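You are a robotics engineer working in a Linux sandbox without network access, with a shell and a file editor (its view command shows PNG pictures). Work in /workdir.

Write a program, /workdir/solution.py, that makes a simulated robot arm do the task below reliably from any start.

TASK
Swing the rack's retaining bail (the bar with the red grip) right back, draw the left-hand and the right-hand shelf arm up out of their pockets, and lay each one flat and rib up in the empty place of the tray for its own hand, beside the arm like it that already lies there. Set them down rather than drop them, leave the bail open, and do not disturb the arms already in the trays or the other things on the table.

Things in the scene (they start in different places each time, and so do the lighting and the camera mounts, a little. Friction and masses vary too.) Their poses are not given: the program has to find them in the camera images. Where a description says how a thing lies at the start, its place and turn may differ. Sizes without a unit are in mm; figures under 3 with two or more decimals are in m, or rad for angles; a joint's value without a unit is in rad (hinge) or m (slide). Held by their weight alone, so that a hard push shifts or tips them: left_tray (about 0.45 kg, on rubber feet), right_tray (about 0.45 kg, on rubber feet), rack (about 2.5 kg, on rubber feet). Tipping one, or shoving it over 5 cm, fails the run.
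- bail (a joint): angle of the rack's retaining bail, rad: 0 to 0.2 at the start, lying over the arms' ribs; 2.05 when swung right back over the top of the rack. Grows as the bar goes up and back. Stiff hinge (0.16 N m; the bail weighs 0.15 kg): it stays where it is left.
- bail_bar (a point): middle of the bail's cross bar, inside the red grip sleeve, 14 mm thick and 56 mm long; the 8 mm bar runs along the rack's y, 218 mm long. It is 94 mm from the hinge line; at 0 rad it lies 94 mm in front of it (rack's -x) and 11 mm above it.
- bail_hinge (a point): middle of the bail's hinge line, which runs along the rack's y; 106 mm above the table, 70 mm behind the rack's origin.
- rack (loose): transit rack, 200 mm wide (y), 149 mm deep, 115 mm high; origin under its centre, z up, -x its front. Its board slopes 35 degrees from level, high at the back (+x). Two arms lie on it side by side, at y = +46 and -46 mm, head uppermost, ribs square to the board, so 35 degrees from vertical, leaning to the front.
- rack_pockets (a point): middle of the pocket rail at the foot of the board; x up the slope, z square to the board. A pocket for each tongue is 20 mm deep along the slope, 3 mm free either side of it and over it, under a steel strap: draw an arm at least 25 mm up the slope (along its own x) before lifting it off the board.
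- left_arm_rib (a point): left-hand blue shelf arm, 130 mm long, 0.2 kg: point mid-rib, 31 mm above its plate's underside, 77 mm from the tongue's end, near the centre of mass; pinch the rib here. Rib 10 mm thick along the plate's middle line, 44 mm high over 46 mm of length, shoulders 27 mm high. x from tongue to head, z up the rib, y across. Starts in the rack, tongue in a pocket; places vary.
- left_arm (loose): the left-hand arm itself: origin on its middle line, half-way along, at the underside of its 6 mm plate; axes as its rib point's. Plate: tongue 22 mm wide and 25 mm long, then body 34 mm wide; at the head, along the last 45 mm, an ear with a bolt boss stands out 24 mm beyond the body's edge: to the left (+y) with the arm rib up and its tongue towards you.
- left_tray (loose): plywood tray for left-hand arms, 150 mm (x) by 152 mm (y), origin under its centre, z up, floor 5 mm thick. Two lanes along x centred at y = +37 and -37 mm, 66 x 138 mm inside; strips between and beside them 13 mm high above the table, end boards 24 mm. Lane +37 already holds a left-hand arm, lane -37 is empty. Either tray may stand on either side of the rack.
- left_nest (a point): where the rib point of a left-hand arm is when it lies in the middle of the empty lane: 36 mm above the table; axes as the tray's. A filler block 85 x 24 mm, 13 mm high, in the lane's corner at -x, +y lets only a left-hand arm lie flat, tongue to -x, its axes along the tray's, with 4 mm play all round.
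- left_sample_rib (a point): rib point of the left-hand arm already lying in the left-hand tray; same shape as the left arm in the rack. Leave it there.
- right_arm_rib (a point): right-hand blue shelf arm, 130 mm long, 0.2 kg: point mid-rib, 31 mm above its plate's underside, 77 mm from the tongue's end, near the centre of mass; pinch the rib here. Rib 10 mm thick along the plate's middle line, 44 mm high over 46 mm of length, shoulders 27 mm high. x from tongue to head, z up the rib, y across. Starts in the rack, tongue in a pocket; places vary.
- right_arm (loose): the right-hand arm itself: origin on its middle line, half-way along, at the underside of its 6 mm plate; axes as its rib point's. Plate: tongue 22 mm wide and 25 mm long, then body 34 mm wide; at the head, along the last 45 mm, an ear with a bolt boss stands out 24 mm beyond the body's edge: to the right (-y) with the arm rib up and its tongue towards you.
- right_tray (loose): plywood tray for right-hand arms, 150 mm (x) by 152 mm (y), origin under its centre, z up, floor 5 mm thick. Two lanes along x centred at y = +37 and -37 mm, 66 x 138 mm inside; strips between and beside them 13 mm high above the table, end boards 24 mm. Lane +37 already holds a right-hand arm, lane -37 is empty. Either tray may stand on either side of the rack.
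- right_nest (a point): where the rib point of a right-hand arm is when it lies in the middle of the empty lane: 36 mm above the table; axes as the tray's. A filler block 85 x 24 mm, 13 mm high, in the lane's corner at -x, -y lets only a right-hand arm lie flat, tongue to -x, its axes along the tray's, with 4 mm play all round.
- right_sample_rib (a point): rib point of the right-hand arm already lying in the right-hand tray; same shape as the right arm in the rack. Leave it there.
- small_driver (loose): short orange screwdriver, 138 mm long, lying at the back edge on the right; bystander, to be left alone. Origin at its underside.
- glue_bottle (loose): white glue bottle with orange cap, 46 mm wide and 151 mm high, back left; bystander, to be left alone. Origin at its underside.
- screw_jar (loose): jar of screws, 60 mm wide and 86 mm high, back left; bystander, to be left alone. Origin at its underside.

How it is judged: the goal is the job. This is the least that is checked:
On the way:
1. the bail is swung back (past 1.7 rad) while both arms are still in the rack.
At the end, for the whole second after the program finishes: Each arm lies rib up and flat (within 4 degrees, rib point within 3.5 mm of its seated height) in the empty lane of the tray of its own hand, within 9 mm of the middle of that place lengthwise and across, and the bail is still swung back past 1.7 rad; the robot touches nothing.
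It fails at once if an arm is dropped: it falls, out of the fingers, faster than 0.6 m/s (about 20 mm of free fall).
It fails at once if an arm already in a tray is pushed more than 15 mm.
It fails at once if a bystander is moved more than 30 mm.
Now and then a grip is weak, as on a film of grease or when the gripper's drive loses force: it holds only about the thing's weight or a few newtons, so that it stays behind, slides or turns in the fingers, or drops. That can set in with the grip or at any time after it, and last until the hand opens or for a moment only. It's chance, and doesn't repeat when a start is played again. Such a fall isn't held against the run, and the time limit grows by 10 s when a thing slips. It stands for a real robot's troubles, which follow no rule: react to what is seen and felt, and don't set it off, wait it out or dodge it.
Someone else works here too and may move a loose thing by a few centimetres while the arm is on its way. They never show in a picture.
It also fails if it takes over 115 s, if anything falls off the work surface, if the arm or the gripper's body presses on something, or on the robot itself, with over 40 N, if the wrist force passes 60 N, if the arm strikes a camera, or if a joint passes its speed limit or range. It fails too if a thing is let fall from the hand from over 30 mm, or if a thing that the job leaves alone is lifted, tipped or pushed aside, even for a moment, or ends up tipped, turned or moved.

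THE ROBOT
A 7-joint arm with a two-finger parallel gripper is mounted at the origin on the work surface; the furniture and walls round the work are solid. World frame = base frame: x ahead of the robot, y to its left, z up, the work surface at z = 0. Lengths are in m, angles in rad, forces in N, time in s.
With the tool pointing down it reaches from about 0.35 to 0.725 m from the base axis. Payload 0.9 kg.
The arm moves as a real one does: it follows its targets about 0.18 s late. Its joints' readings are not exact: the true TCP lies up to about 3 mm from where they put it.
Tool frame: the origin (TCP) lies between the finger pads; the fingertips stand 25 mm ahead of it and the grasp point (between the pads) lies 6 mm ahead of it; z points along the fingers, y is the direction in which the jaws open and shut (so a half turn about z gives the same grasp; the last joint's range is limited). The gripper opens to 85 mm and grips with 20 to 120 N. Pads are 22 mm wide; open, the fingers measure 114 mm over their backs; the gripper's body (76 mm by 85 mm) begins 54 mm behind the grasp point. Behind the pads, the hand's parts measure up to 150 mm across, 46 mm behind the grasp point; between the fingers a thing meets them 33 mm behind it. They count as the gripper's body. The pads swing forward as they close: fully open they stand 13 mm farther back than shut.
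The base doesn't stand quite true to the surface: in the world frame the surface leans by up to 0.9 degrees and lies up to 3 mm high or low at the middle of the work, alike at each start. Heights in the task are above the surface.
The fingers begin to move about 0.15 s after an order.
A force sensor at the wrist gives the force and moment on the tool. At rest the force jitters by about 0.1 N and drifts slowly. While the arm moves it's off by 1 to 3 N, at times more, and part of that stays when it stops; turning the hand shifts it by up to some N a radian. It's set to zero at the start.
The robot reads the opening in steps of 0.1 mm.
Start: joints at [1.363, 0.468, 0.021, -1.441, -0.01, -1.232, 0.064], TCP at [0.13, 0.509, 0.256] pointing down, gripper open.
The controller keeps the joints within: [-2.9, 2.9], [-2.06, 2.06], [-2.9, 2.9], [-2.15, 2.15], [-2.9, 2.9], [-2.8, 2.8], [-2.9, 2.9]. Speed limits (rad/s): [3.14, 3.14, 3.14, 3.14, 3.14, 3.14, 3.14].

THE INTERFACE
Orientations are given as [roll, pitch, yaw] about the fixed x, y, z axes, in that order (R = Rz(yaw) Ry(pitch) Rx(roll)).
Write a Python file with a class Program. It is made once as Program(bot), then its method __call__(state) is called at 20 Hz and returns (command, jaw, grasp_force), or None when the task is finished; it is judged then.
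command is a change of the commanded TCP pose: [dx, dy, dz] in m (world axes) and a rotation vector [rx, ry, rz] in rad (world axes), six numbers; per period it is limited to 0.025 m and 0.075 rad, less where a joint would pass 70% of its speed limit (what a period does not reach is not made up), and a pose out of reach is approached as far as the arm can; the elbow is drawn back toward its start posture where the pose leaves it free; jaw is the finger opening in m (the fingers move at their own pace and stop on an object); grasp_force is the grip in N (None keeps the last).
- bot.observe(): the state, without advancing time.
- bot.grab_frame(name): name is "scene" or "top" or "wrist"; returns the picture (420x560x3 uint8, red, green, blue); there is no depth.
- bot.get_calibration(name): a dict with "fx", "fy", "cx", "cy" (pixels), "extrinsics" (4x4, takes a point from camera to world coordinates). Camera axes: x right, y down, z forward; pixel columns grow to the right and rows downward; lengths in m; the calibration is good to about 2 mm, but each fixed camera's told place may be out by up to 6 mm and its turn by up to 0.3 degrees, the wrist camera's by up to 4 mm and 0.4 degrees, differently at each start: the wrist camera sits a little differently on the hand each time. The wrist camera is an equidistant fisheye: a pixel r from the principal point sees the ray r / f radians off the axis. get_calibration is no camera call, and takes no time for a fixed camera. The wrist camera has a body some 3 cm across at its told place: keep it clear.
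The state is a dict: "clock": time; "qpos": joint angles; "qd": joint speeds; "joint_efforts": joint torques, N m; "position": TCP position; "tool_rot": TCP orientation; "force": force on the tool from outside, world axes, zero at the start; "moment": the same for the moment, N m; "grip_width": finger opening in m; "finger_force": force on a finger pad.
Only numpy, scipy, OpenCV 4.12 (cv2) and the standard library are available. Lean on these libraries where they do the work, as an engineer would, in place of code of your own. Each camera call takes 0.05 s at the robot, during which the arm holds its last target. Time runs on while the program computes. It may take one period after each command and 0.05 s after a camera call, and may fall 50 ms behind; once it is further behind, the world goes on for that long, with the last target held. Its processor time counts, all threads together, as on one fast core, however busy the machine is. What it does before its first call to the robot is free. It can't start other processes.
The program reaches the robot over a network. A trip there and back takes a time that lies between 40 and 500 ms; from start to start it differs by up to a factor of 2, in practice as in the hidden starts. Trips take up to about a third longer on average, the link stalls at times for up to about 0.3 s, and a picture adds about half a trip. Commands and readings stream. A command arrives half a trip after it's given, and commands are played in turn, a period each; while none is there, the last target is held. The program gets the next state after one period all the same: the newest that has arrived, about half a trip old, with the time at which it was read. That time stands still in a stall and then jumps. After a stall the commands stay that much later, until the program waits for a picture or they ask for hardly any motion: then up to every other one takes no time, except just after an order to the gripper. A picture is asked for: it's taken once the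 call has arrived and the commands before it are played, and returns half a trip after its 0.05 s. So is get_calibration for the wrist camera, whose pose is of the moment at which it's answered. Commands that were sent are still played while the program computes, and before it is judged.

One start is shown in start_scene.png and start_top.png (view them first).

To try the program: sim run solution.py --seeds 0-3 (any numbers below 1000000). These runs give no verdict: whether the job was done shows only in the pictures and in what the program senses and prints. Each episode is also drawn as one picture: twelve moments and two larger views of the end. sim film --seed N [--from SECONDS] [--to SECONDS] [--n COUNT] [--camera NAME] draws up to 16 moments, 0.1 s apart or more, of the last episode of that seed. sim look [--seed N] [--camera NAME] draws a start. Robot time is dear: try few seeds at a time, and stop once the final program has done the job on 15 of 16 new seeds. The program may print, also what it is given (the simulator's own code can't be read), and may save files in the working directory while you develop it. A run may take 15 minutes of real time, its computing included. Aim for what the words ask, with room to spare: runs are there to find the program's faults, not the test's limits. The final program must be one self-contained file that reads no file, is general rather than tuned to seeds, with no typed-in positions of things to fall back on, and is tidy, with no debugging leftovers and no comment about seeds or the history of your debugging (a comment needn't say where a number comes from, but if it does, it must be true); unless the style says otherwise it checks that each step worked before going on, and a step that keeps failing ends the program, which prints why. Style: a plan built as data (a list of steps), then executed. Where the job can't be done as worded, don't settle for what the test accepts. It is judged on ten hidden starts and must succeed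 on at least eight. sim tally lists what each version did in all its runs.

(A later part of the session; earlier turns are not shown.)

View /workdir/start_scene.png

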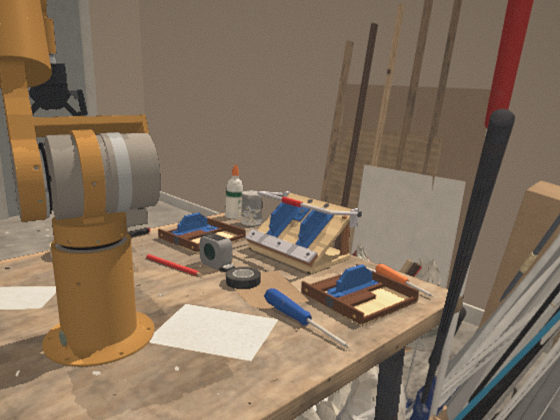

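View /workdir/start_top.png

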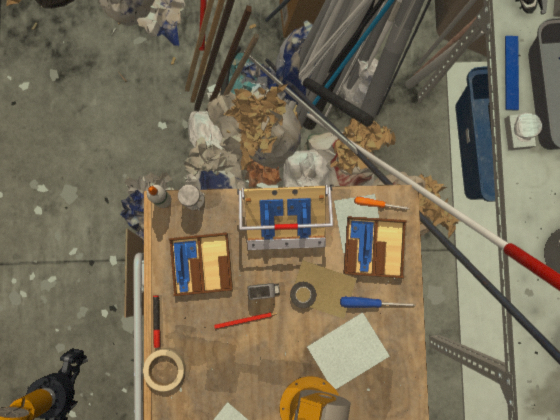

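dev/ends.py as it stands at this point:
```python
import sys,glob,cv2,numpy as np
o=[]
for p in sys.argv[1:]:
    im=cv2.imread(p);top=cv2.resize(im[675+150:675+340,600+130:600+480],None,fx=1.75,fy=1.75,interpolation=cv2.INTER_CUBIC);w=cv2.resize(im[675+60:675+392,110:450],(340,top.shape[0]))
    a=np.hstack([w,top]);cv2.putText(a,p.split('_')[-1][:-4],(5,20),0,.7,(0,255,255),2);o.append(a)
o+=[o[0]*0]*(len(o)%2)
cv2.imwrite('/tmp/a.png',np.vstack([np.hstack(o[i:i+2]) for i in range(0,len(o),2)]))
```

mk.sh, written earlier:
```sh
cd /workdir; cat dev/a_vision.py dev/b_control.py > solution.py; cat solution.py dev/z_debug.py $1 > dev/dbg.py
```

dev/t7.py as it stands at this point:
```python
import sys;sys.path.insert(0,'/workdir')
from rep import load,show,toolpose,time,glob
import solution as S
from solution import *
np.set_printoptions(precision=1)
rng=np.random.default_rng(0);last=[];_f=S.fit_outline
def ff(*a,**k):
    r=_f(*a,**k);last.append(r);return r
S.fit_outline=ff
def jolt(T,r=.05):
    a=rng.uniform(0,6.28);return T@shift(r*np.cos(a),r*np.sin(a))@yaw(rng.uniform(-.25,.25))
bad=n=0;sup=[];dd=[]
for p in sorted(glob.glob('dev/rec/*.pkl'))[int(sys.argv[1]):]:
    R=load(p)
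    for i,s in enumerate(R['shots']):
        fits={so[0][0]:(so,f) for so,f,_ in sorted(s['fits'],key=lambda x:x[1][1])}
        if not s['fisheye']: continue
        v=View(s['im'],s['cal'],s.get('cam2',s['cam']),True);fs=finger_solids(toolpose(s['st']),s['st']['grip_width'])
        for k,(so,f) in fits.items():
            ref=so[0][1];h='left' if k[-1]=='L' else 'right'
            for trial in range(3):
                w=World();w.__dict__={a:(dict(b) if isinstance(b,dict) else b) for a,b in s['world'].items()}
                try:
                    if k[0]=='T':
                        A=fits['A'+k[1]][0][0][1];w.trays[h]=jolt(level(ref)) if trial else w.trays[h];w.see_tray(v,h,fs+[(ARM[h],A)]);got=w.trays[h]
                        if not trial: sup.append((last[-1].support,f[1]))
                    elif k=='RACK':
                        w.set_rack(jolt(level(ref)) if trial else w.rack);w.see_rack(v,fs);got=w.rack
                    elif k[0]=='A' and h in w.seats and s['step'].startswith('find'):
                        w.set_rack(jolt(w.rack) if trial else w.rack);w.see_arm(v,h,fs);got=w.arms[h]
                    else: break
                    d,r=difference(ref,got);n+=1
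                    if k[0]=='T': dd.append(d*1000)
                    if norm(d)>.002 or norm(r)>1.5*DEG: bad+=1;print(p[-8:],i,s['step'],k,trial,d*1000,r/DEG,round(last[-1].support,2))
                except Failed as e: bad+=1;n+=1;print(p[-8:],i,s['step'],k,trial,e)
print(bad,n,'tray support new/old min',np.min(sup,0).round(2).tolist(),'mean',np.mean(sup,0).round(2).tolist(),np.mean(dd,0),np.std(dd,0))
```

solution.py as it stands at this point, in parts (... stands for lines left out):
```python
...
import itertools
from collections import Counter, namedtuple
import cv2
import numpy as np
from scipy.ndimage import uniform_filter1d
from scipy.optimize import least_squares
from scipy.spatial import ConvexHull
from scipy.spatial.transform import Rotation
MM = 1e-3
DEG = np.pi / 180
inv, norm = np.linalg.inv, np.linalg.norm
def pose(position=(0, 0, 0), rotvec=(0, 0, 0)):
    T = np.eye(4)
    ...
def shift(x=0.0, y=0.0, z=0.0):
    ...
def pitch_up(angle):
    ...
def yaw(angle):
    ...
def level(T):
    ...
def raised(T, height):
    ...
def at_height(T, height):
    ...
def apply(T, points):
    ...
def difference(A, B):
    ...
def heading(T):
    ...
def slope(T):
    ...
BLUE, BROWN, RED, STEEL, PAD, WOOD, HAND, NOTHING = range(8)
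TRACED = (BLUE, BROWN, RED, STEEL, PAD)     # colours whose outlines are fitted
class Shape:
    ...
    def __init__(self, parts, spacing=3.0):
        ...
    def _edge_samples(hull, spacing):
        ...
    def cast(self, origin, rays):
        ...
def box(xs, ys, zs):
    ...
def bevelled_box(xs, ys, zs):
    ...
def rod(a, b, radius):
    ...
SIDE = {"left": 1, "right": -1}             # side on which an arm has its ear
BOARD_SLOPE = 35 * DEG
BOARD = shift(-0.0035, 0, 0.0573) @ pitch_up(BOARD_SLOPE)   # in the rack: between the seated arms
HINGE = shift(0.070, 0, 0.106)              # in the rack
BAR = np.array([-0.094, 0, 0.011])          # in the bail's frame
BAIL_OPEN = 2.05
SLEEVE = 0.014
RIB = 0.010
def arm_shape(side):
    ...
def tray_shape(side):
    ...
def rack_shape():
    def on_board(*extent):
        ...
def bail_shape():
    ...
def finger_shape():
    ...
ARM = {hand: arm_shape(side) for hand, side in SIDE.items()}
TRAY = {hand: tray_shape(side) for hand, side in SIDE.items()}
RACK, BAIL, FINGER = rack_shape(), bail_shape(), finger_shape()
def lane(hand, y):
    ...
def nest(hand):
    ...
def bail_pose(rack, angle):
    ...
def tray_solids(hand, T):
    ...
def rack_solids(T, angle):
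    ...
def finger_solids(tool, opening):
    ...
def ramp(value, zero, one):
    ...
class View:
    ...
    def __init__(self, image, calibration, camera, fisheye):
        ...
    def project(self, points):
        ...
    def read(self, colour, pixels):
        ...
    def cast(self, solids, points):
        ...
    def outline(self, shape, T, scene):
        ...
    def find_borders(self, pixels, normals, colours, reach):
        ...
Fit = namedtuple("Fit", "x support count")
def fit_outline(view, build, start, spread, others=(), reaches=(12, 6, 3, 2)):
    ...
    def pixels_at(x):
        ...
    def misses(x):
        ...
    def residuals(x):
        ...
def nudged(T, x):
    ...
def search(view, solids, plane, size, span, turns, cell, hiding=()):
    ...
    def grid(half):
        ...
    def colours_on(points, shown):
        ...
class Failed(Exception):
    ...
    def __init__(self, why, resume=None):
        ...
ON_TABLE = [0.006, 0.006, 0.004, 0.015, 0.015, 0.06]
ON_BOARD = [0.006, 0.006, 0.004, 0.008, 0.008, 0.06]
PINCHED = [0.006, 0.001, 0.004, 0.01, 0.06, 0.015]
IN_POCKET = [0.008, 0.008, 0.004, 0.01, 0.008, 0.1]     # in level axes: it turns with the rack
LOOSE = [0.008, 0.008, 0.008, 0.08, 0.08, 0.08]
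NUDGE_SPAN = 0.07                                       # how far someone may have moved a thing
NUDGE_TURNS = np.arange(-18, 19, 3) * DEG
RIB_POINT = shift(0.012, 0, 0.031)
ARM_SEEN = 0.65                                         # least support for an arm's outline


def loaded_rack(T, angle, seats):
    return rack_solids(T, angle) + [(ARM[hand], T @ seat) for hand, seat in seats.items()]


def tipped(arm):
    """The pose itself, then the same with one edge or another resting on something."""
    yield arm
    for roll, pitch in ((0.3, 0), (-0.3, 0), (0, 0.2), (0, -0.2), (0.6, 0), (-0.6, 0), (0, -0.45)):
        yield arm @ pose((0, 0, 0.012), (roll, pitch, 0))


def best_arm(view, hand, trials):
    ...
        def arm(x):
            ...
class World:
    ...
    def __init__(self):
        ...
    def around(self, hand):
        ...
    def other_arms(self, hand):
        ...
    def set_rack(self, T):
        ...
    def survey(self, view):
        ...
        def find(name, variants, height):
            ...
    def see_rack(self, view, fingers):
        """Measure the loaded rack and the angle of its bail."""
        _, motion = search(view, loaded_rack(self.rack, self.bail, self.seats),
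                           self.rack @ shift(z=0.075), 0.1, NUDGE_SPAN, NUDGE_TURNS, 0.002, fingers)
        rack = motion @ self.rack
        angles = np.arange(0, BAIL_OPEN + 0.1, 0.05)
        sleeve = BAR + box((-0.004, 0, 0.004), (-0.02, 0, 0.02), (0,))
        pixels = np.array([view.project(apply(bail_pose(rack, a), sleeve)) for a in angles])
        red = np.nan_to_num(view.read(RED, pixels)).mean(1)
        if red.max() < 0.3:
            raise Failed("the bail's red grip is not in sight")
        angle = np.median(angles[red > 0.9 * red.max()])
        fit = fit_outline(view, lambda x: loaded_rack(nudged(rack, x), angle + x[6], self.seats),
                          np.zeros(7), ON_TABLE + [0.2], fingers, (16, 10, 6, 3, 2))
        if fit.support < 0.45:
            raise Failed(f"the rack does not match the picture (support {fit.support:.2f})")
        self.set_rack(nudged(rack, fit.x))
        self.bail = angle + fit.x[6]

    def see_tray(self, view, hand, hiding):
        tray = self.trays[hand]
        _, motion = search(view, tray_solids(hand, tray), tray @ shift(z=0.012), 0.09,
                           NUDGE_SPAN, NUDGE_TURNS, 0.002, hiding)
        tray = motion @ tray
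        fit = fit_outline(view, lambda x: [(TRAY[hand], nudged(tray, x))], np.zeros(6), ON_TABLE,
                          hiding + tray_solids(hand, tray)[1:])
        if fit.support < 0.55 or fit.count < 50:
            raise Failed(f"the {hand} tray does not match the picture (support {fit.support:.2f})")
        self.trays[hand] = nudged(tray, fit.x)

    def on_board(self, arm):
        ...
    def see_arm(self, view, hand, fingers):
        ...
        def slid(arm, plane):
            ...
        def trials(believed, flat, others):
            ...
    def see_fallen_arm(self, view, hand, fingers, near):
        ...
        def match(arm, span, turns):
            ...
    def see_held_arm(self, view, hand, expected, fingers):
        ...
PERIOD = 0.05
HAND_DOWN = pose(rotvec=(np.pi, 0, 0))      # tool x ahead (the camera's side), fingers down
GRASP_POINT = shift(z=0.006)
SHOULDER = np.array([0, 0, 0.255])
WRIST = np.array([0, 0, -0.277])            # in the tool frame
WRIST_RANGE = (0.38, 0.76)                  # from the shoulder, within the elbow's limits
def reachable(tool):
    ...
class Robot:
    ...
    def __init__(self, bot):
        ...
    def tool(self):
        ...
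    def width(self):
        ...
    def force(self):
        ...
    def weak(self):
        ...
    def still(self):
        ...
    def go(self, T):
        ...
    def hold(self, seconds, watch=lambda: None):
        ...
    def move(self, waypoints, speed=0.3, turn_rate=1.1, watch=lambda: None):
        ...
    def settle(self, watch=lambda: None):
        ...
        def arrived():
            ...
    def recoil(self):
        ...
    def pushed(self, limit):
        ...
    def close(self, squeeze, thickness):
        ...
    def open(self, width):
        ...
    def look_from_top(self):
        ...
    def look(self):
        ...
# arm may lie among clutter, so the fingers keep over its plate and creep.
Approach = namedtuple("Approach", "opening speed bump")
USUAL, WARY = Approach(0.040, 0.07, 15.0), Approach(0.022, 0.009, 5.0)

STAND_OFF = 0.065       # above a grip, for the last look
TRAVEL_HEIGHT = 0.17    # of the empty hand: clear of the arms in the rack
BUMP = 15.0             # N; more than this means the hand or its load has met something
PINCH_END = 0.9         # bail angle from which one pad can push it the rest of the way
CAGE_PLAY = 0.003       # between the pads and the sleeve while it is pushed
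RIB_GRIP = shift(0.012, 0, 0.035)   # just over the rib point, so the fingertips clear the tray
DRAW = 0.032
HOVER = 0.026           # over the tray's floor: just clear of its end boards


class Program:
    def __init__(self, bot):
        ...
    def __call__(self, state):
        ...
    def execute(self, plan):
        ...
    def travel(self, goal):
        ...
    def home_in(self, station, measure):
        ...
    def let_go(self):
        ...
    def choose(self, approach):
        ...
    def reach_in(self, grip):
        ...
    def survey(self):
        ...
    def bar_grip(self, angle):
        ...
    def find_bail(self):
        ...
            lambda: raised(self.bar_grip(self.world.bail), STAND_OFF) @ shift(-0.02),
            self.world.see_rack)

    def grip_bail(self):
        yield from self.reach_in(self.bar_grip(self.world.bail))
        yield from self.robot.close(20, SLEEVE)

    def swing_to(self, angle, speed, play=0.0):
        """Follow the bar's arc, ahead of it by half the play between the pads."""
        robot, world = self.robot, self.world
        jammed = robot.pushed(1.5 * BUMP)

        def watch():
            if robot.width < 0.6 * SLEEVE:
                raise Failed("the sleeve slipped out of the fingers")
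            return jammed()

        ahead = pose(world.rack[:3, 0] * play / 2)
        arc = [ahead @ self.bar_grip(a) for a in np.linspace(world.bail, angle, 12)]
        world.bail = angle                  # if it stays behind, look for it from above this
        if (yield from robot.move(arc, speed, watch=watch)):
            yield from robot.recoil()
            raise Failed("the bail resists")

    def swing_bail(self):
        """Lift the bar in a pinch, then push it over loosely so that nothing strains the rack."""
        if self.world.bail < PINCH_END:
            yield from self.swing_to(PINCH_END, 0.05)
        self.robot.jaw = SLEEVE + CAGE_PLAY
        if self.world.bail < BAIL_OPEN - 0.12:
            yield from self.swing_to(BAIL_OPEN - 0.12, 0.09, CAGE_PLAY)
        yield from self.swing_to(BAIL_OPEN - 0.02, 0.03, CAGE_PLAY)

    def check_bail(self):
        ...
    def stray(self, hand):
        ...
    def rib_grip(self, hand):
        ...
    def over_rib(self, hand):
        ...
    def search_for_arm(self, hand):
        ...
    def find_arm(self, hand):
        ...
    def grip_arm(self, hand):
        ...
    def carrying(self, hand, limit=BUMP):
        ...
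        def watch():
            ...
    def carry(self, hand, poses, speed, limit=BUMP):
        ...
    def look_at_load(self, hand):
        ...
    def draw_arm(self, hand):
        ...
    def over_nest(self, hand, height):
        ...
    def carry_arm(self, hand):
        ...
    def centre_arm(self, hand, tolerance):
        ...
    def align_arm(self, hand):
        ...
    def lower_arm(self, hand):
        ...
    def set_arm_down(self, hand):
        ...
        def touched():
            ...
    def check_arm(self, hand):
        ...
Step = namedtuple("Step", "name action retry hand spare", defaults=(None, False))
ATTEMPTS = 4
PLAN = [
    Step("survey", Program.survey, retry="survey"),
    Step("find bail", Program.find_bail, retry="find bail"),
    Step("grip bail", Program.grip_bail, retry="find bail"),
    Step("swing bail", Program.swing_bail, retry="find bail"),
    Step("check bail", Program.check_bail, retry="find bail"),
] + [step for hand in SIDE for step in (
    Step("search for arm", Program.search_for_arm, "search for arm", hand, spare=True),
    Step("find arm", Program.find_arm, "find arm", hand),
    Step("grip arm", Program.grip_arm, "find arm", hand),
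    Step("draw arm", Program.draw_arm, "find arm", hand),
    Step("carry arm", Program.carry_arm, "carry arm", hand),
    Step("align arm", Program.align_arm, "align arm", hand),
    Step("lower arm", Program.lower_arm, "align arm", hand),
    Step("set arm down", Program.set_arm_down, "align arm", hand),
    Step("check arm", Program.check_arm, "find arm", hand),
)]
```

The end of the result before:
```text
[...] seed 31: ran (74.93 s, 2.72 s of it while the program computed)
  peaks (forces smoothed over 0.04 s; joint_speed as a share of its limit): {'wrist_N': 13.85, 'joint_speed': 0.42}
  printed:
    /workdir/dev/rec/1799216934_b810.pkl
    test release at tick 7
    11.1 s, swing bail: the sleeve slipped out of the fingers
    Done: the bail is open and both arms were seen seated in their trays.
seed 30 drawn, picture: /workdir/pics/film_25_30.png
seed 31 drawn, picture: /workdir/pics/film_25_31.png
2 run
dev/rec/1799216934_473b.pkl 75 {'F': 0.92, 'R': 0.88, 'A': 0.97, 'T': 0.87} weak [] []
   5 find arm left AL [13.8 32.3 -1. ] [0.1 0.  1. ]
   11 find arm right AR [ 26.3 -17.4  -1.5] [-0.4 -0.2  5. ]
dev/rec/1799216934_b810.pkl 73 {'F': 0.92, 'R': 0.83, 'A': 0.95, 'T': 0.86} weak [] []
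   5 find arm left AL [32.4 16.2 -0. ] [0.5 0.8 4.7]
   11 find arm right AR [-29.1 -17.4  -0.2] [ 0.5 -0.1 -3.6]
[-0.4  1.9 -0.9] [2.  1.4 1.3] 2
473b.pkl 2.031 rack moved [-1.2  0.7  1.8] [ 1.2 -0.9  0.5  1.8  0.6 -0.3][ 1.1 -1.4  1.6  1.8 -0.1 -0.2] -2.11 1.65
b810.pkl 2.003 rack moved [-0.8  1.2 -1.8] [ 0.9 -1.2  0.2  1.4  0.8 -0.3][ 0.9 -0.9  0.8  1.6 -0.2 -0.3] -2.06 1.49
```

```bash
cd /workdir && python3 - <<'E'
def rep(a,b):
    global s
    assert s.count(a)==1,a
    s=s.replace(a,b)
s=open('dev/b_control.py').read()
rep('''        _, motion = search(view, loaded_rack(self.rack, self.bail, self.seats),
                           self.rack @ shift(z=0.075), 0.1, NUDGE_SPAN, NUDGE_TURNS, 0.002, fingers)
        rack = motion @ self.rack
''','''        rack = follow(view, lambda T: loaded_rack(T, self.bail, self.seats), self.rack,
                      0.075, 0.1, fingers)
''')
rep('''        tray = self.trays[hand]
        _, motion = search(view, tray_solids(hand, tray), tray @ shift(z=0.012), 0.09,
                           NUDGE_SPAN, NUDGE_TURNS, 0.002, hiding)
        tray = motion @ tray
''','''        tray = follow(view, lambda T: tray_solids(hand, T), self.trays[hand], 0.012, 0.09, hiding)
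''')
rep('''def tipped(arm):''','''def follow(view, solids_at, T, height, size, hiding):
    """Rough pose of a thing on the table that may have been moved from T."""
    for _ in range(3):                      # once moved it is seen from another angle, so repeat
        _, motion = search(view, solids_at(T), T @ shift(z=height), size, NUDGE_SPAN,
                           NUDGE_TURNS, 0.002, hiding)
        before, T = T, motion @ T
        if norm(difference(before, T)[0]) < 0.012:
            break
    return T


def tipped(arm):''')
open('dev/b_control.py','w').write(s)
E
sh dev/mk.sh; sed -i 's/range(3):/range(8):/; s/norm(d)>.002 /norm(d)>(.002 if k[0]!="A" else .0045) /' dev/t7.py; OMP_NUM_THREADS=1 OPENBLAS_NUM_THREADS=1 python3 dev/t7.py -16
```

```text
86a8.pkl 4 find arm left AL 0 [-1.3 -0.1  1.7] [-1.5 -0.  -1. ] 0.96
1 1272 tray support new/old min [0.82, 0.43] mean [0.94, 0.92] [-0. -0.  0.] [0.2 0.1 0.2]
```

```bash
cd /workdir && sim run solution.py --seeds 100-107 | grep -v drawn; python3 dev/ends.py $(for s in $(seq 100 107); do ls -t pics/film_*_$s.png | head -1; done)
```

View /tmp/a.png

```text
seed 100: ran (67.93 s, 2.82 s of it while the program computed)
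  peaks (forces smoothed over 0.04 s; joint_speed as a share of its limit): {'wrist_N': 12.63, 'joint_speed': 0.35}
  printed:
    23.5 s, draw arm left: the arm slid 32 mm and turned 0 degrees
    Done: the bail is open and both arms were seen seated in their trays.
seed 101: ran (72.21 s, 2.39 s of it while the program computed)
  peaks (forces smoothed over 0.04 s; joint_speed as a share of its limit): {'wrist_N': 14.24, 'joint_speed': 0.44}
  printed:
    48.5 s, draw arm right: the arm slid 32 mm and turned 0 degrees
    Done: the bail is open and both arms were seen seated in their trays.
seed 102: ran (57.51 s, 1.96 s of it while the program computed)
  peaks (forces smoothed over 0.04 s; joint_speed as a share of its limit): {'wrist_N': 13.16, 'joint_speed': 0.44}
  printed:
    Done: the bail is open and both arms were seen seated in their trays.
seed 103: ran (61.2 s, 2.05 s of it while the program computed)
  peaks (forces smoothed over 0.04 s; joint_speed as a share of its limit): {'wrist_N': 15.89, 'joint_speed': 0.43}
  printed:
    Done: the bail is open and both arms were seen seated in their trays.
seed 104: ran (60.98 s, 1.94 s of it while the program computed)
  peaks (forces smoothed over 0.04 s; joint_speed as a share of its limit): {'wrist_N': 14.61, 'joint_speed': 0.41}
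  printed:
    Done: the bail is open and both arms were seen seated in their trays.
seed 105: ran (59.2 s, 2.56 s of it while the program computed)
  peaks (forces smoothed over 0.04 s; joint_speed as a share of its limit): {'wrist_N': 11.11, 'joint_speed': 0.4}
  printed:
    Done: the bail is open and both arms were seen seated in their trays.
seed 106: ran (71.49 s, 2.82 s of it while the program computed)
  peaks (forces smoothed over 0.04 s; joint_speed as a share of its limit): {'wrist_N': 15.65, 'joint_speed': 0.35}
  printed:
    13.7 s, swing bail: the bail resists
    Done: the bail is open and both arms were seen seated in their trays.
seed 107: ran (57.47 s, 2.03 s of it while the program computed)
  peaks (forces smoothed over 0.04 s; joint_speed as a share of its limit): {'wrist_N': 14.6, 'joint_speed': 0.37}
  printed:
    Done: the bail is open and both arms were seen seated in their trays.
8 run
```

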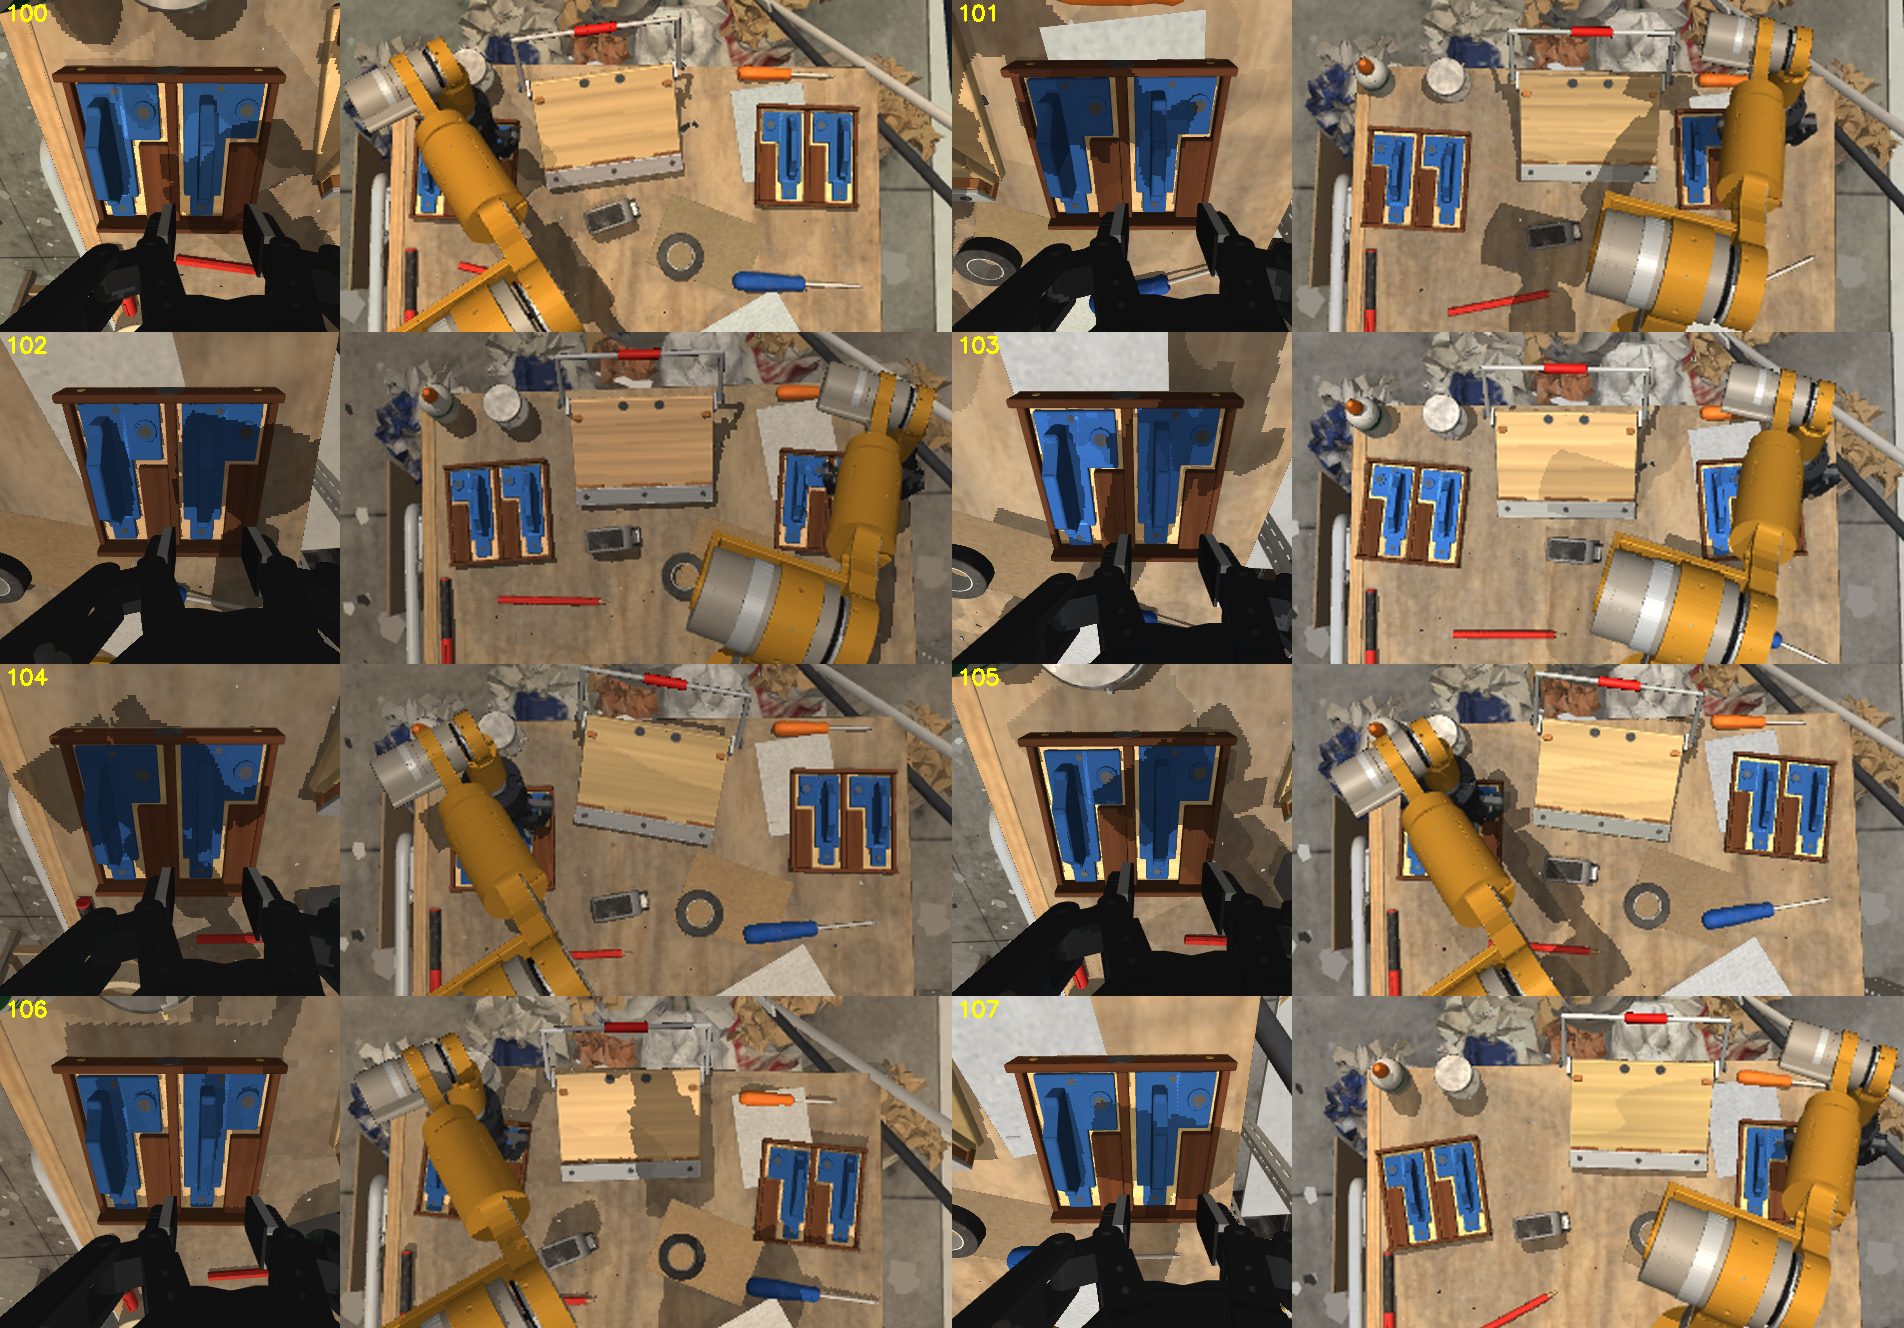

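```bash
cd /workdir && sim film --seed 106 --from 10.4 --to 16.4 --n 16 --camera wrist; sim film --seed 106 --from 10.4 --to 16.4 --n 16 --camera scene; ls -t pics | head -2; sim tally solution.py
```

```text
picture: /workdir/pics/part_1_106.png
picture: /workdir/pics/part_2_106.png
part_2_106.png
part_1_106.png
version 1, dev/p0.py: 1 runs, on seeds 0; peak wrist force 1 N, highest fall 0 mm, largest shift of a thing to be left alone 0 mm
version 2, dev/probe.py: 1 runs, on seeds 0; peak wrist force 1 N, highest fall 0 mm, largest shift of a thing to be left alone 0 mm
version 3, dev/dbg.py: 1 runs, on seeds 0; peak wrist force 14 N, highest fall 0 mm, largest shift of a thing to be left alone 0 mm
version 4, dev/dbg.py: 6 runs, on seeds 1-6; peak wrist force 32 N, highest fall 2 mm, largest shift of a thing to be left alone 1 mm
version 5, dev/dbg.py: 2 runs, on seeds 10-11; peak wrist force 60 N, highest fall 74 mm, largest shift of a thing to be left alone 2 mm
version 6, dev/dbg.py: 4 runs, on seeds 12-15; peak wrist force 25 N, highest fall 56 mm, largest shift of a thing to be left alone 3 mm
version 7, dev/dbg.py: 8 runs, on seeds 20-27; peak wrist force 17 N, highest fall 0 mm, largest shift of a thing to be left alone 1 mm
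version 8, dev/dbg.py: 2 runs, on seeds 30-31; peak wrist force 14 N, highest fall 0 mm, largest shift of a thing to be left alone 1 mm
version 9, solution.py as it stands: 8 runs, on seeds 100-107; peak wrist force 16 N, highest fall 0 mm, largest shift of a thing to be left alone 1 mm
```

View /workdir/pics/part_1_106.png

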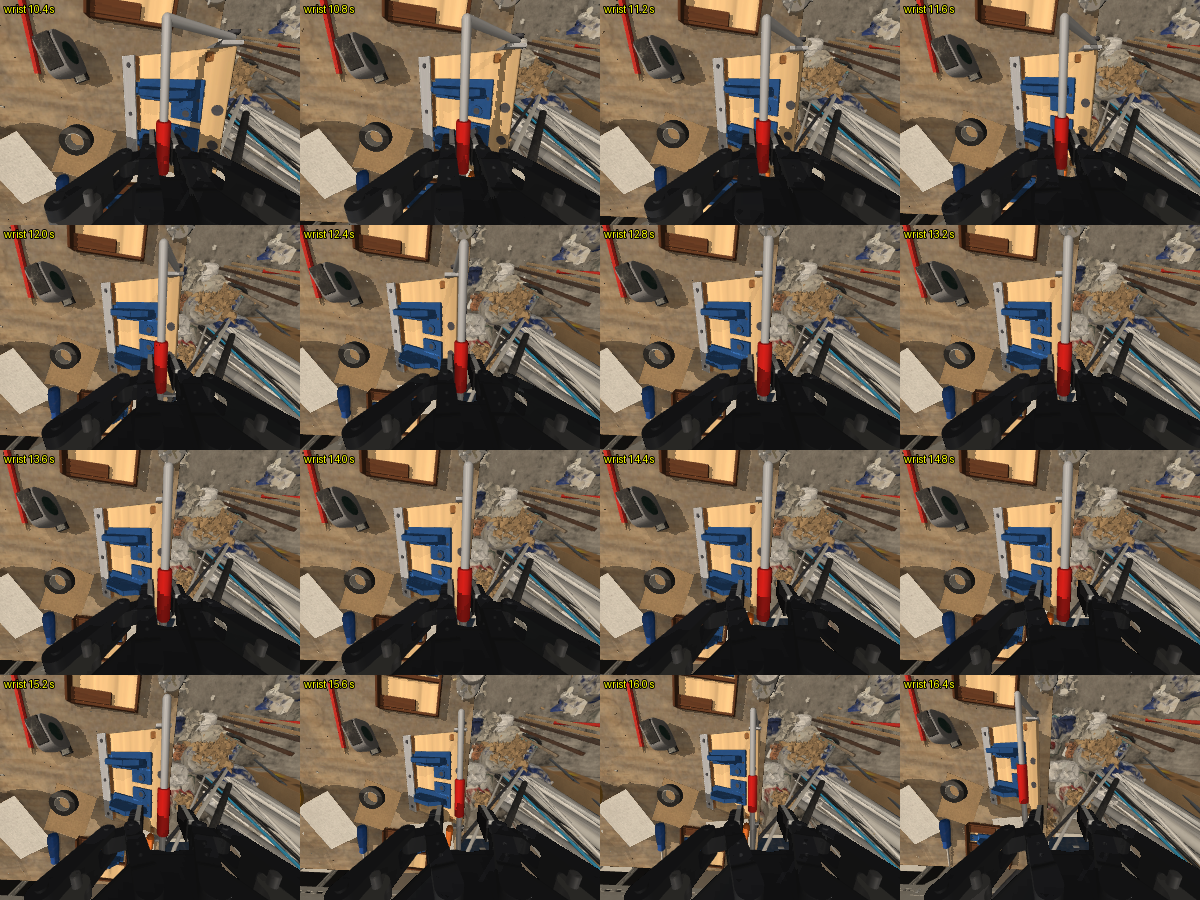

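```bash
cd /workdir && python3 - <<'E'
def rep(a,b):
    global s
    assert s.count(a)==1,a
    s=s.replace(a,b)
s=open('dev/b_control.py').read()
rep("def swing_to(self, angle, speed, play=0.0):","def swing_to(self, angle, speed, jammed, play=0.0):")
rep('''        robot, world = self.robot, self.world
        jammed = robot.pushed(1.5 * BUMP)
''','''        robot, world = self.robot, self.world
''')
rep('''        if self.world.bail < PINCH_END:
            yield from self.swing_to(PINCH_END, 0.05)''','''        jammed = self.robot.pushed(1.5 * BUMP)
        if self.world.bail < PINCH_END:
            yield from self.swing_to(PINCH_END, 0.05, jammed)''')
rep("0.09, CAGE_PLAY)","0.09, jammed, CAGE_PLAY)")
rep("0.03, CAGE_PLAY)","0.03, jammed, CAGE_PLAY)")
rep("PINCH_END = 0.9 ","PINCH_END = 1.1 ")
open('dev/b_control.py','w').write(s)
E
sh dev/mk.sh; sim run solution.py --seeds 200-207 | grep -v drawn; python3 dev/ends.py $(for s in $(seq 200 207); do ls -t pics/film_*_$s.png | head -1; done)
```

View /tmp/a.png

```text
seed 200: ran (63.84 s, 1.93 s of it while the program computed)
  peaks (forces smoothed over 0.04 s; joint_speed as a share of its limit): {'wrist_N': 16.75, 'joint_speed': 0.36}
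  printed:
    Done: the bail is open and both arms were seen seated in their trays.
seed 201: ran (61.83 s, 1.95 s of it while the program computed)
  peaks (forces smoothed over 0.04 s; joint_speed as a share of its limit): {'wrist_N': 15.46, 'joint_speed': 0.44}
  printed:
    Done: the bail is open and both arms were seen seated in their trays.
seed 202: ran (58.4 s, 2.0 s of it while the program computed)
  peaks (forces smoothed over 0.04 s; joint_speed as a share of its limit): {'wrist_N': 15.02, 'joint_speed': 0.42}
  printed:
    Done: the bail is open and both arms were seen seated in their trays.
seed 203: ran (60.02 s, 1.97 s of it while the program computed)
  peaks (forces smoothed over 0.04 s; joint_speed as a share of its limit): {'wrist_N': 16.07, 'joint_speed': 0.39}
  printed:
    Done: the bail is open and both arms were seen seated in their trays.
seed 204: ran (61.92 s, 1.96 s of it while the program computed)
  peaks (forces smoothed over 0.04 s; joint_speed as a share of its limit): {'wrist_N': 15.45, 'joint_speed': 0.45}
  printed:
    Done: the bail is open and both arms were seen seated in their trays.
seed 205: ran (61.12 s, 2.01 s of it while the program computed)
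  peaks (forces smoothed over 0.04 s; joint_speed as a share of its limit): {'wrist_N': 13.9, 'joint_speed': 0.35}
  printed:
    Done: the bail is open and both arms were seen seated in their trays.
seed 206: ran (61.12 s, 1.93 s of it while the program computed)
  peaks (forces smoothed over 0.04 s; joint_speed as a share of its limit): {'wrist_N': 11.97, 'joint_speed': 0.35}
  printed:
    Done: the bail is open and both arms were seen seated in their trays.
seed 207: ran (61.0 s, 2.02 s of it while the program computed)
  peaks (forces smoothed over 0.04 s; joint_speed as a share of its limit): {'wrist_N': 15.87, 'joint_speed': 0.41}
  printed:
    Done: the bail is open and both arms were seen seated in their trays.
8 run
```

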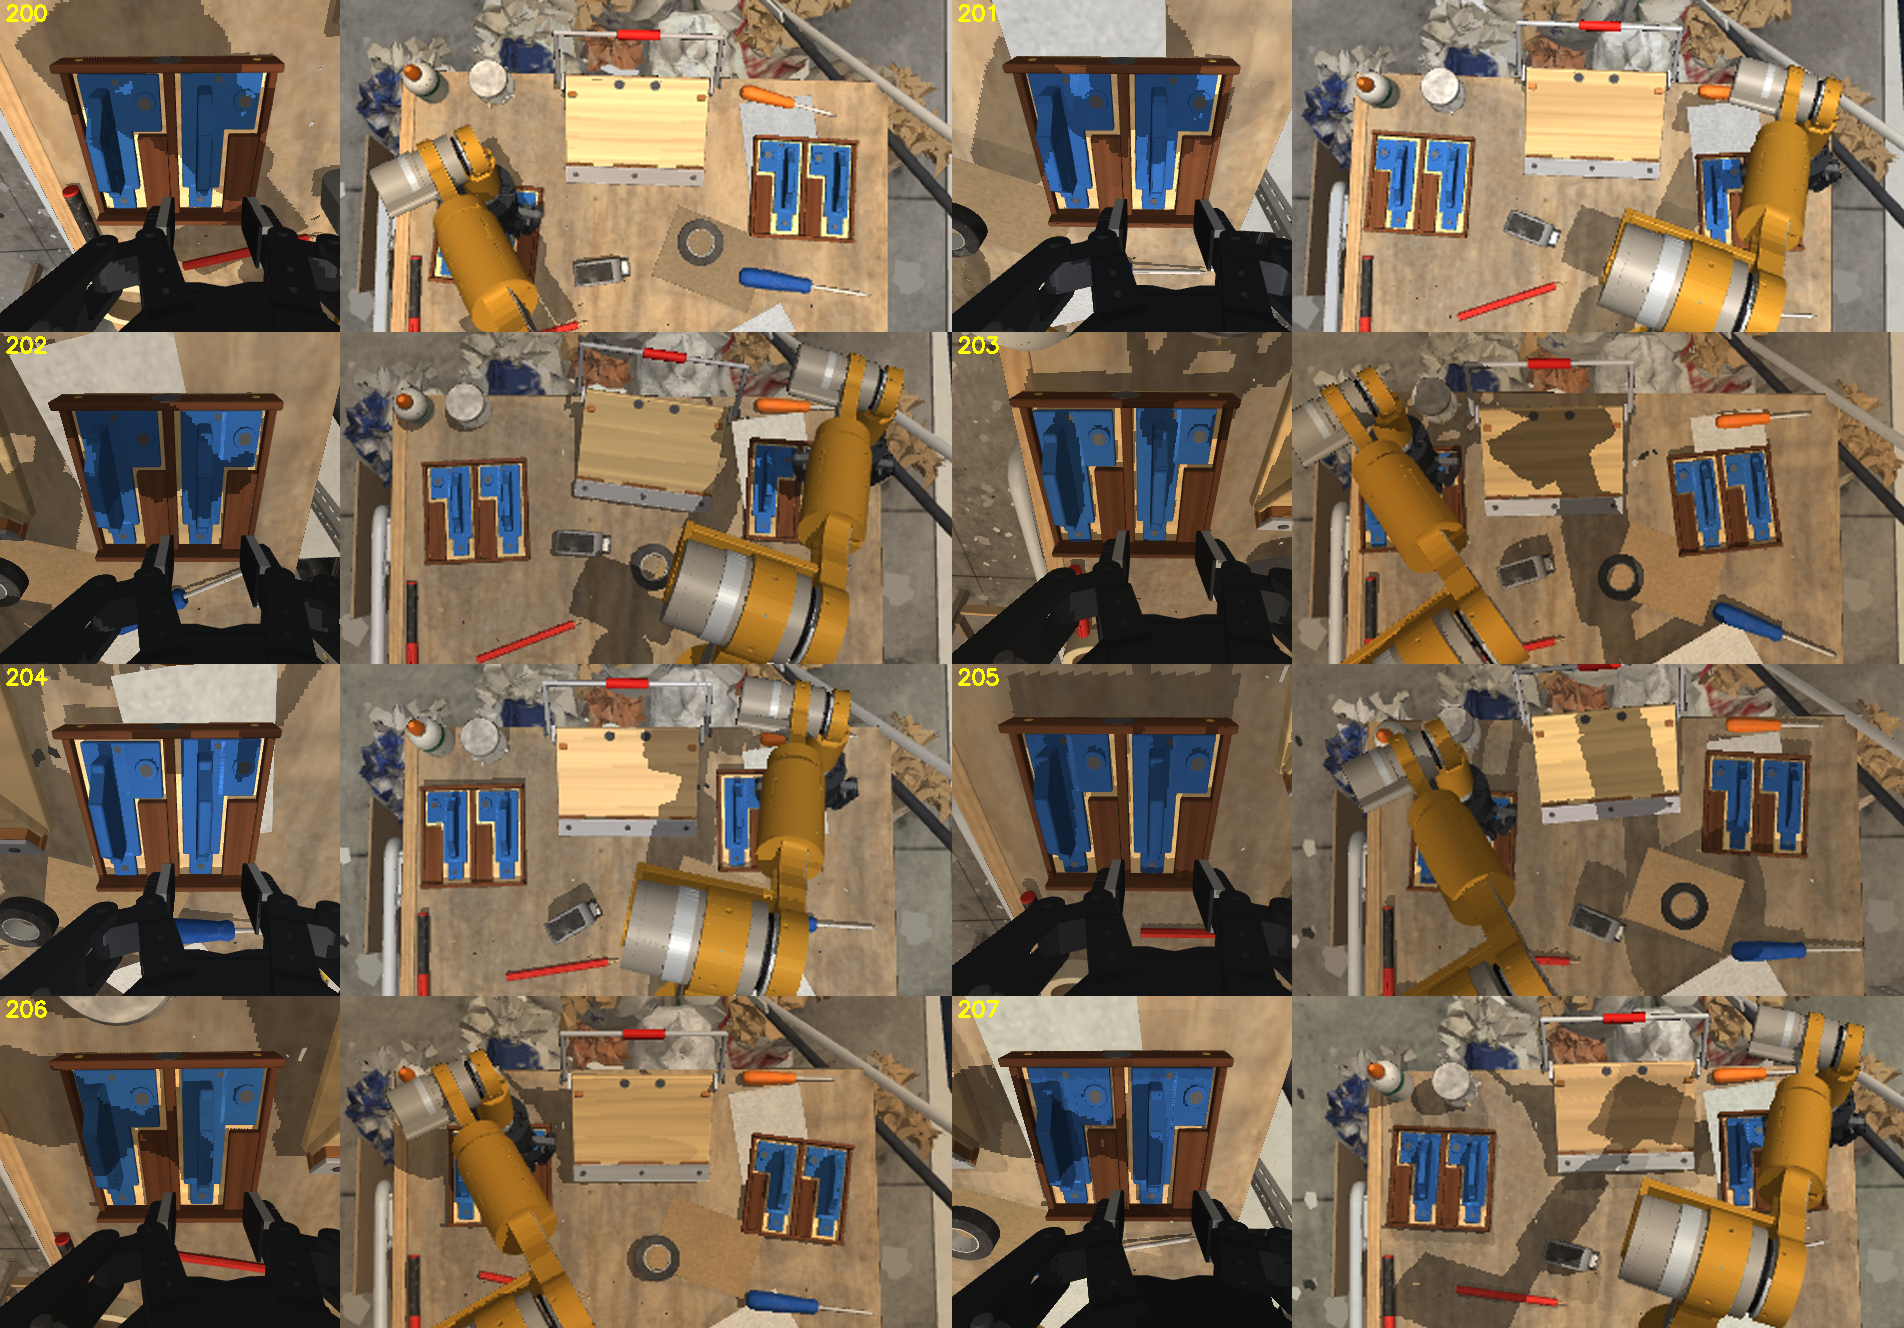

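```bash
cd /workdir && sim run solution.py --seeds 208-215 | grep -v drawn; python3 dev/ends.py $(for s in $(seq 208 215); do ls -t pics/film_*_$s.png | head -1; done); sim tally | tail -2; wc -l solution.py; grep -nE "open\(|pickle|seed|import " solution.py; sed -n 1,30p solution.py
```

View /tmp/a.png

```text
seed 208: ran (58.08 s, 2.06 s of it while the program computed)
  peaks (forces smoothed over 0.04 s; joint_speed as a share of its limit): {'wrist_N': 15.2, 'joint_speed': 0.36}
  printed:
    Done: the bail is open and both arms were seen seated in their trays.
seed 209: ran (61.63 s, 2.02 s of it while the program computed)
  peaks (forces smoothed over 0.04 s; joint_speed as a share of its limit): {'wrist_N': 12.57, 'joint_speed': 0.44}
  printed:
    Done: the bail is open and both arms were seen seated in their trays.
seed 210: ran (59.78 s, 2.1 s of it while the program computed)
  peaks (forces smoothed over 0.04 s; joint_speed as a share of its limit): {'wrist_N': 14.54, 'joint_speed': 0.45}
  printed:
    Done: the bail is open and both arms were seen seated in their trays.
seed 211: ran (63.43 s, 2.01 s of it while the program computed)
  peaks (forces smoothed over 0.04 s; joint_speed as a share of its limit): {'wrist_N': 15.65, 'joint_speed': 0.35}
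  printed:
    Done: the bail is open and both arms were seen seated in their trays.
seed 212: ran (59.34 s, 2.02 s of it while the program computed)
  peaks (forces smoothed over 0.04 s; joint_speed as a share of its limit): {'wrist_N': 15.32, 'joint_speed': 0.35}
  printed:
    Done: the bail is open and both arms were seen seated in their trays.
seed 213: ran (60.85 s, 2.12 s of it while the program computed)
  peaks (forces smoothed over 0.04 s; joint_speed as a share of its limit): {'wrist_N': 15.54, 'joint_speed': 0.43}
  printed:
    Done: the bail is open and both arms were seen seated in their trays.
seed 214: ran (59.38 s, 2.08 s of it while the program computed)
  peaks (forces smoothed over 0.04 s; joint_speed as a share of its limit): {'wrist_N': 15.16, 'joint_speed': 0.4}
  printed:
    Done: the bail is open and both arms were seen seated in their trays.
seed 215: ran (60.42 s, 2.07 s of it while the program computed)
  peaks (forces smoothed over 0.04 s; joint_speed as a share of its limit): {'wrist_N': 15.6, 'joint_speed': 0.35}
  printed:
    Done: the bail is open and both arms were seen seated in their trays.
8 run
version 9, solution.py: 8 runs, on seeds 100-107; peak wrist force 16 N, highest fall 0 mm, largest shift of a thing to be left alone 1 mm
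version 10, solution.py as it stands: 16 runs, on seeds 200-215; peak wrist force 17 N, highest fall 0 mm, largest shift of a thing to be left alone 1 mm
1070 solution.py
9:import itertools
10:from collections import Counter, namedtuple
12:import cv2
13:import numpy as np
14:from scipy.ndimage import uniform_filter1d
15:from scipy.optimize import least_squares
16:from scipy.spatial import ConvexHull
17:from scipy.spatial.transform import Rotation
701:    def open(self, width):
810:            yield from self.robot.open(self.approach.opening)
"""Open the rack's bail and move both shelf arms into the trays of their own hand.

Things are found by fitting solid models to the pictures: a template search gives a
rough pose and an outline fit refines it.  A "solid" is a (Shape, pose) pair.

The job itself is the list PLAN at the end of the file, which Program executes.  A step
that fails goes back to an earlier one; a step that keeps failing ends the program.
"""
import itertools
from collections import Counter, namedtuple

import cv2
import numpy as np
from scipy.ndimage import uniform_filter1d
from scipy.optimize import least_squares
from scipy.spatial import ConvexHull
from scipy.spatial.transform import Rotation

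MM = 1e-3
DEG = np.pi / 180
inv, norm = np.linalg.inv, np.linalg.norm


# ---------------------------------------------------------------- poses (4x4)

def pose(position=(0, 0, 0), rotvec=(0, 0, 0)):
    T = np.eye(4)
    T[:3, :3] = cv2.Rodrigues(np.array(rotvec, float))[0]
    T[:3, 3] = position
    return T
```

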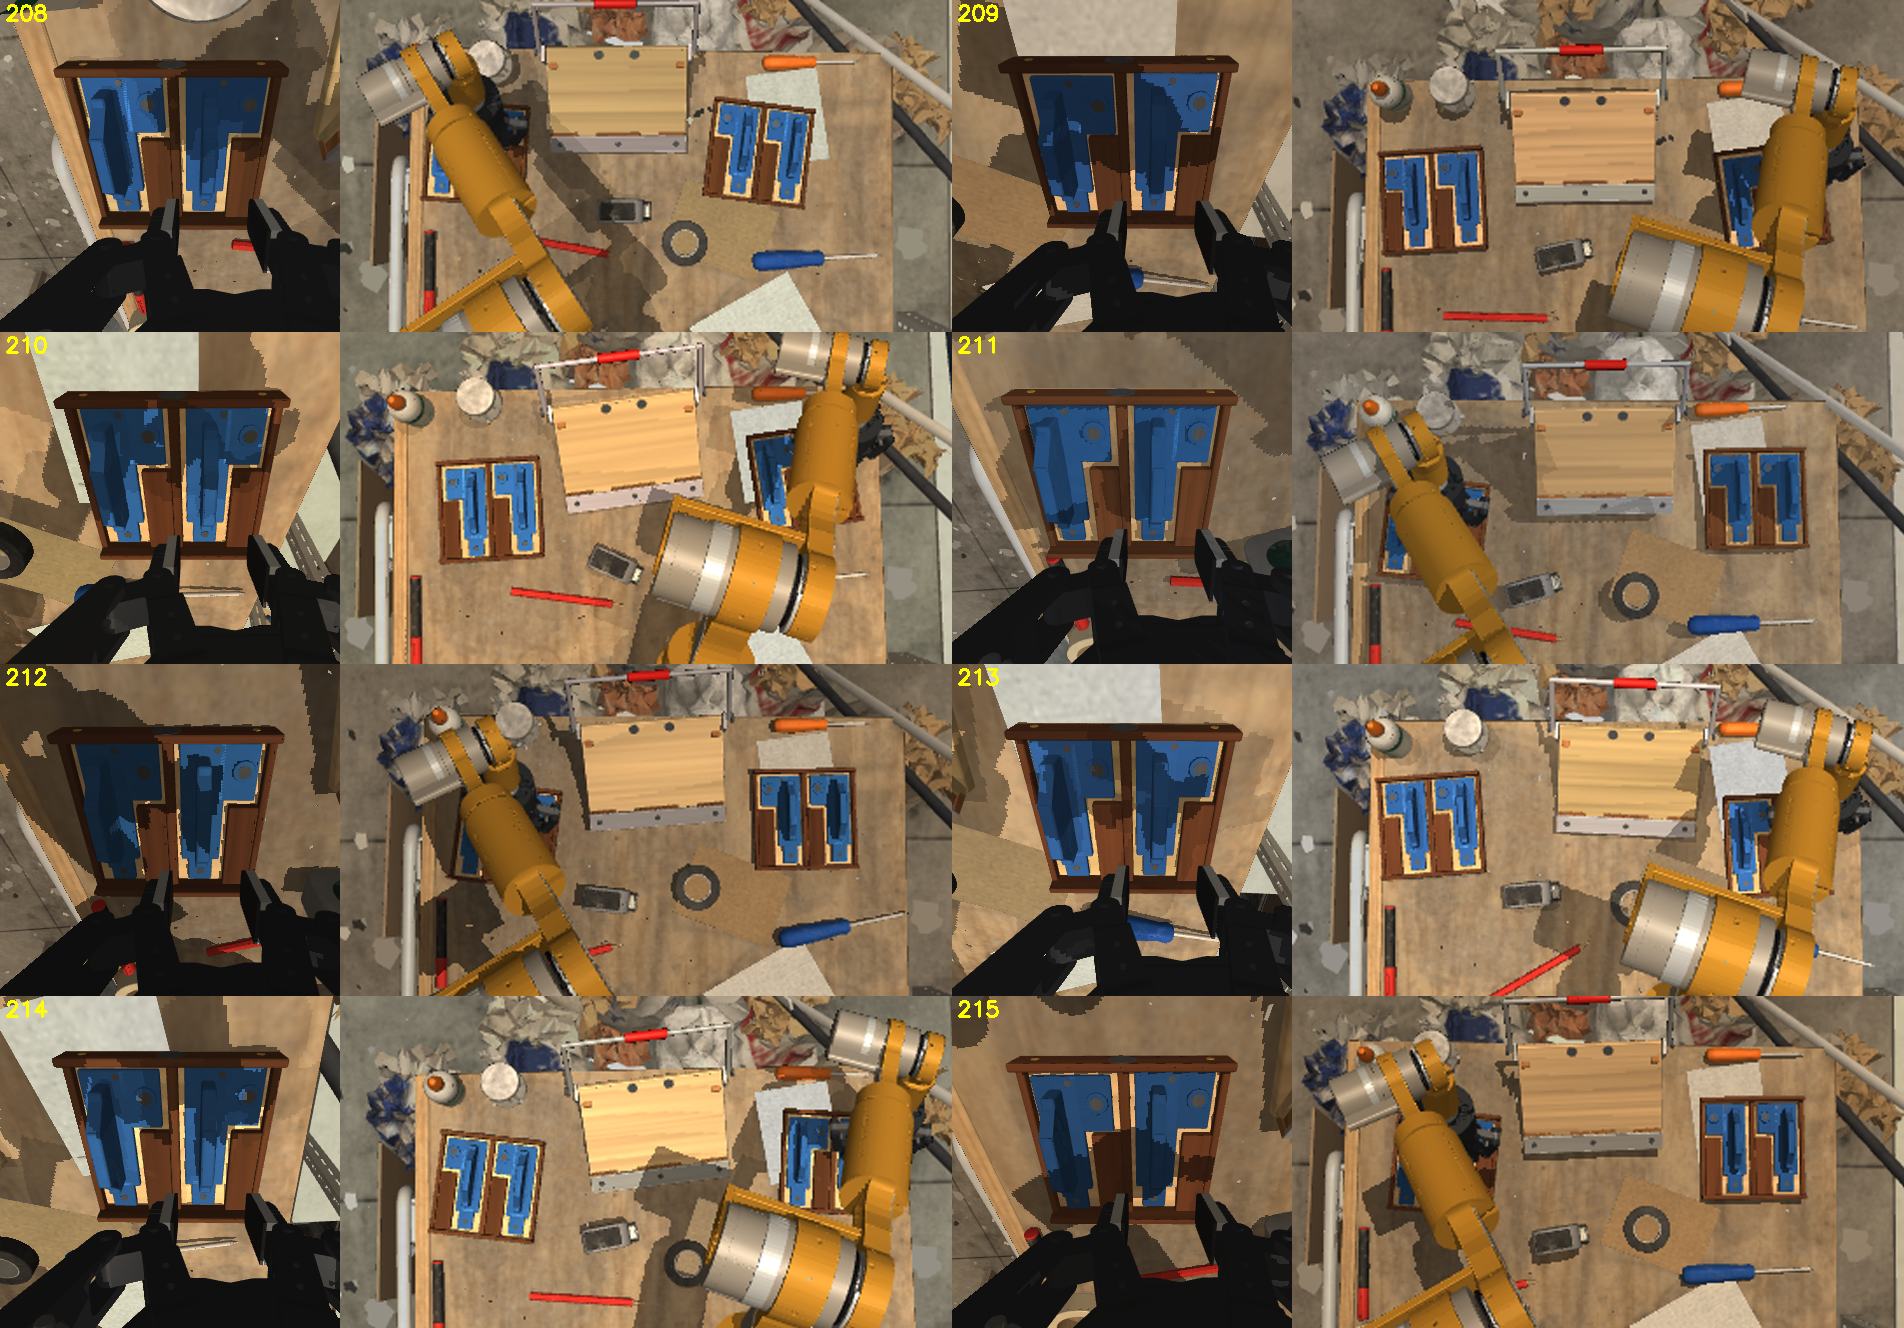

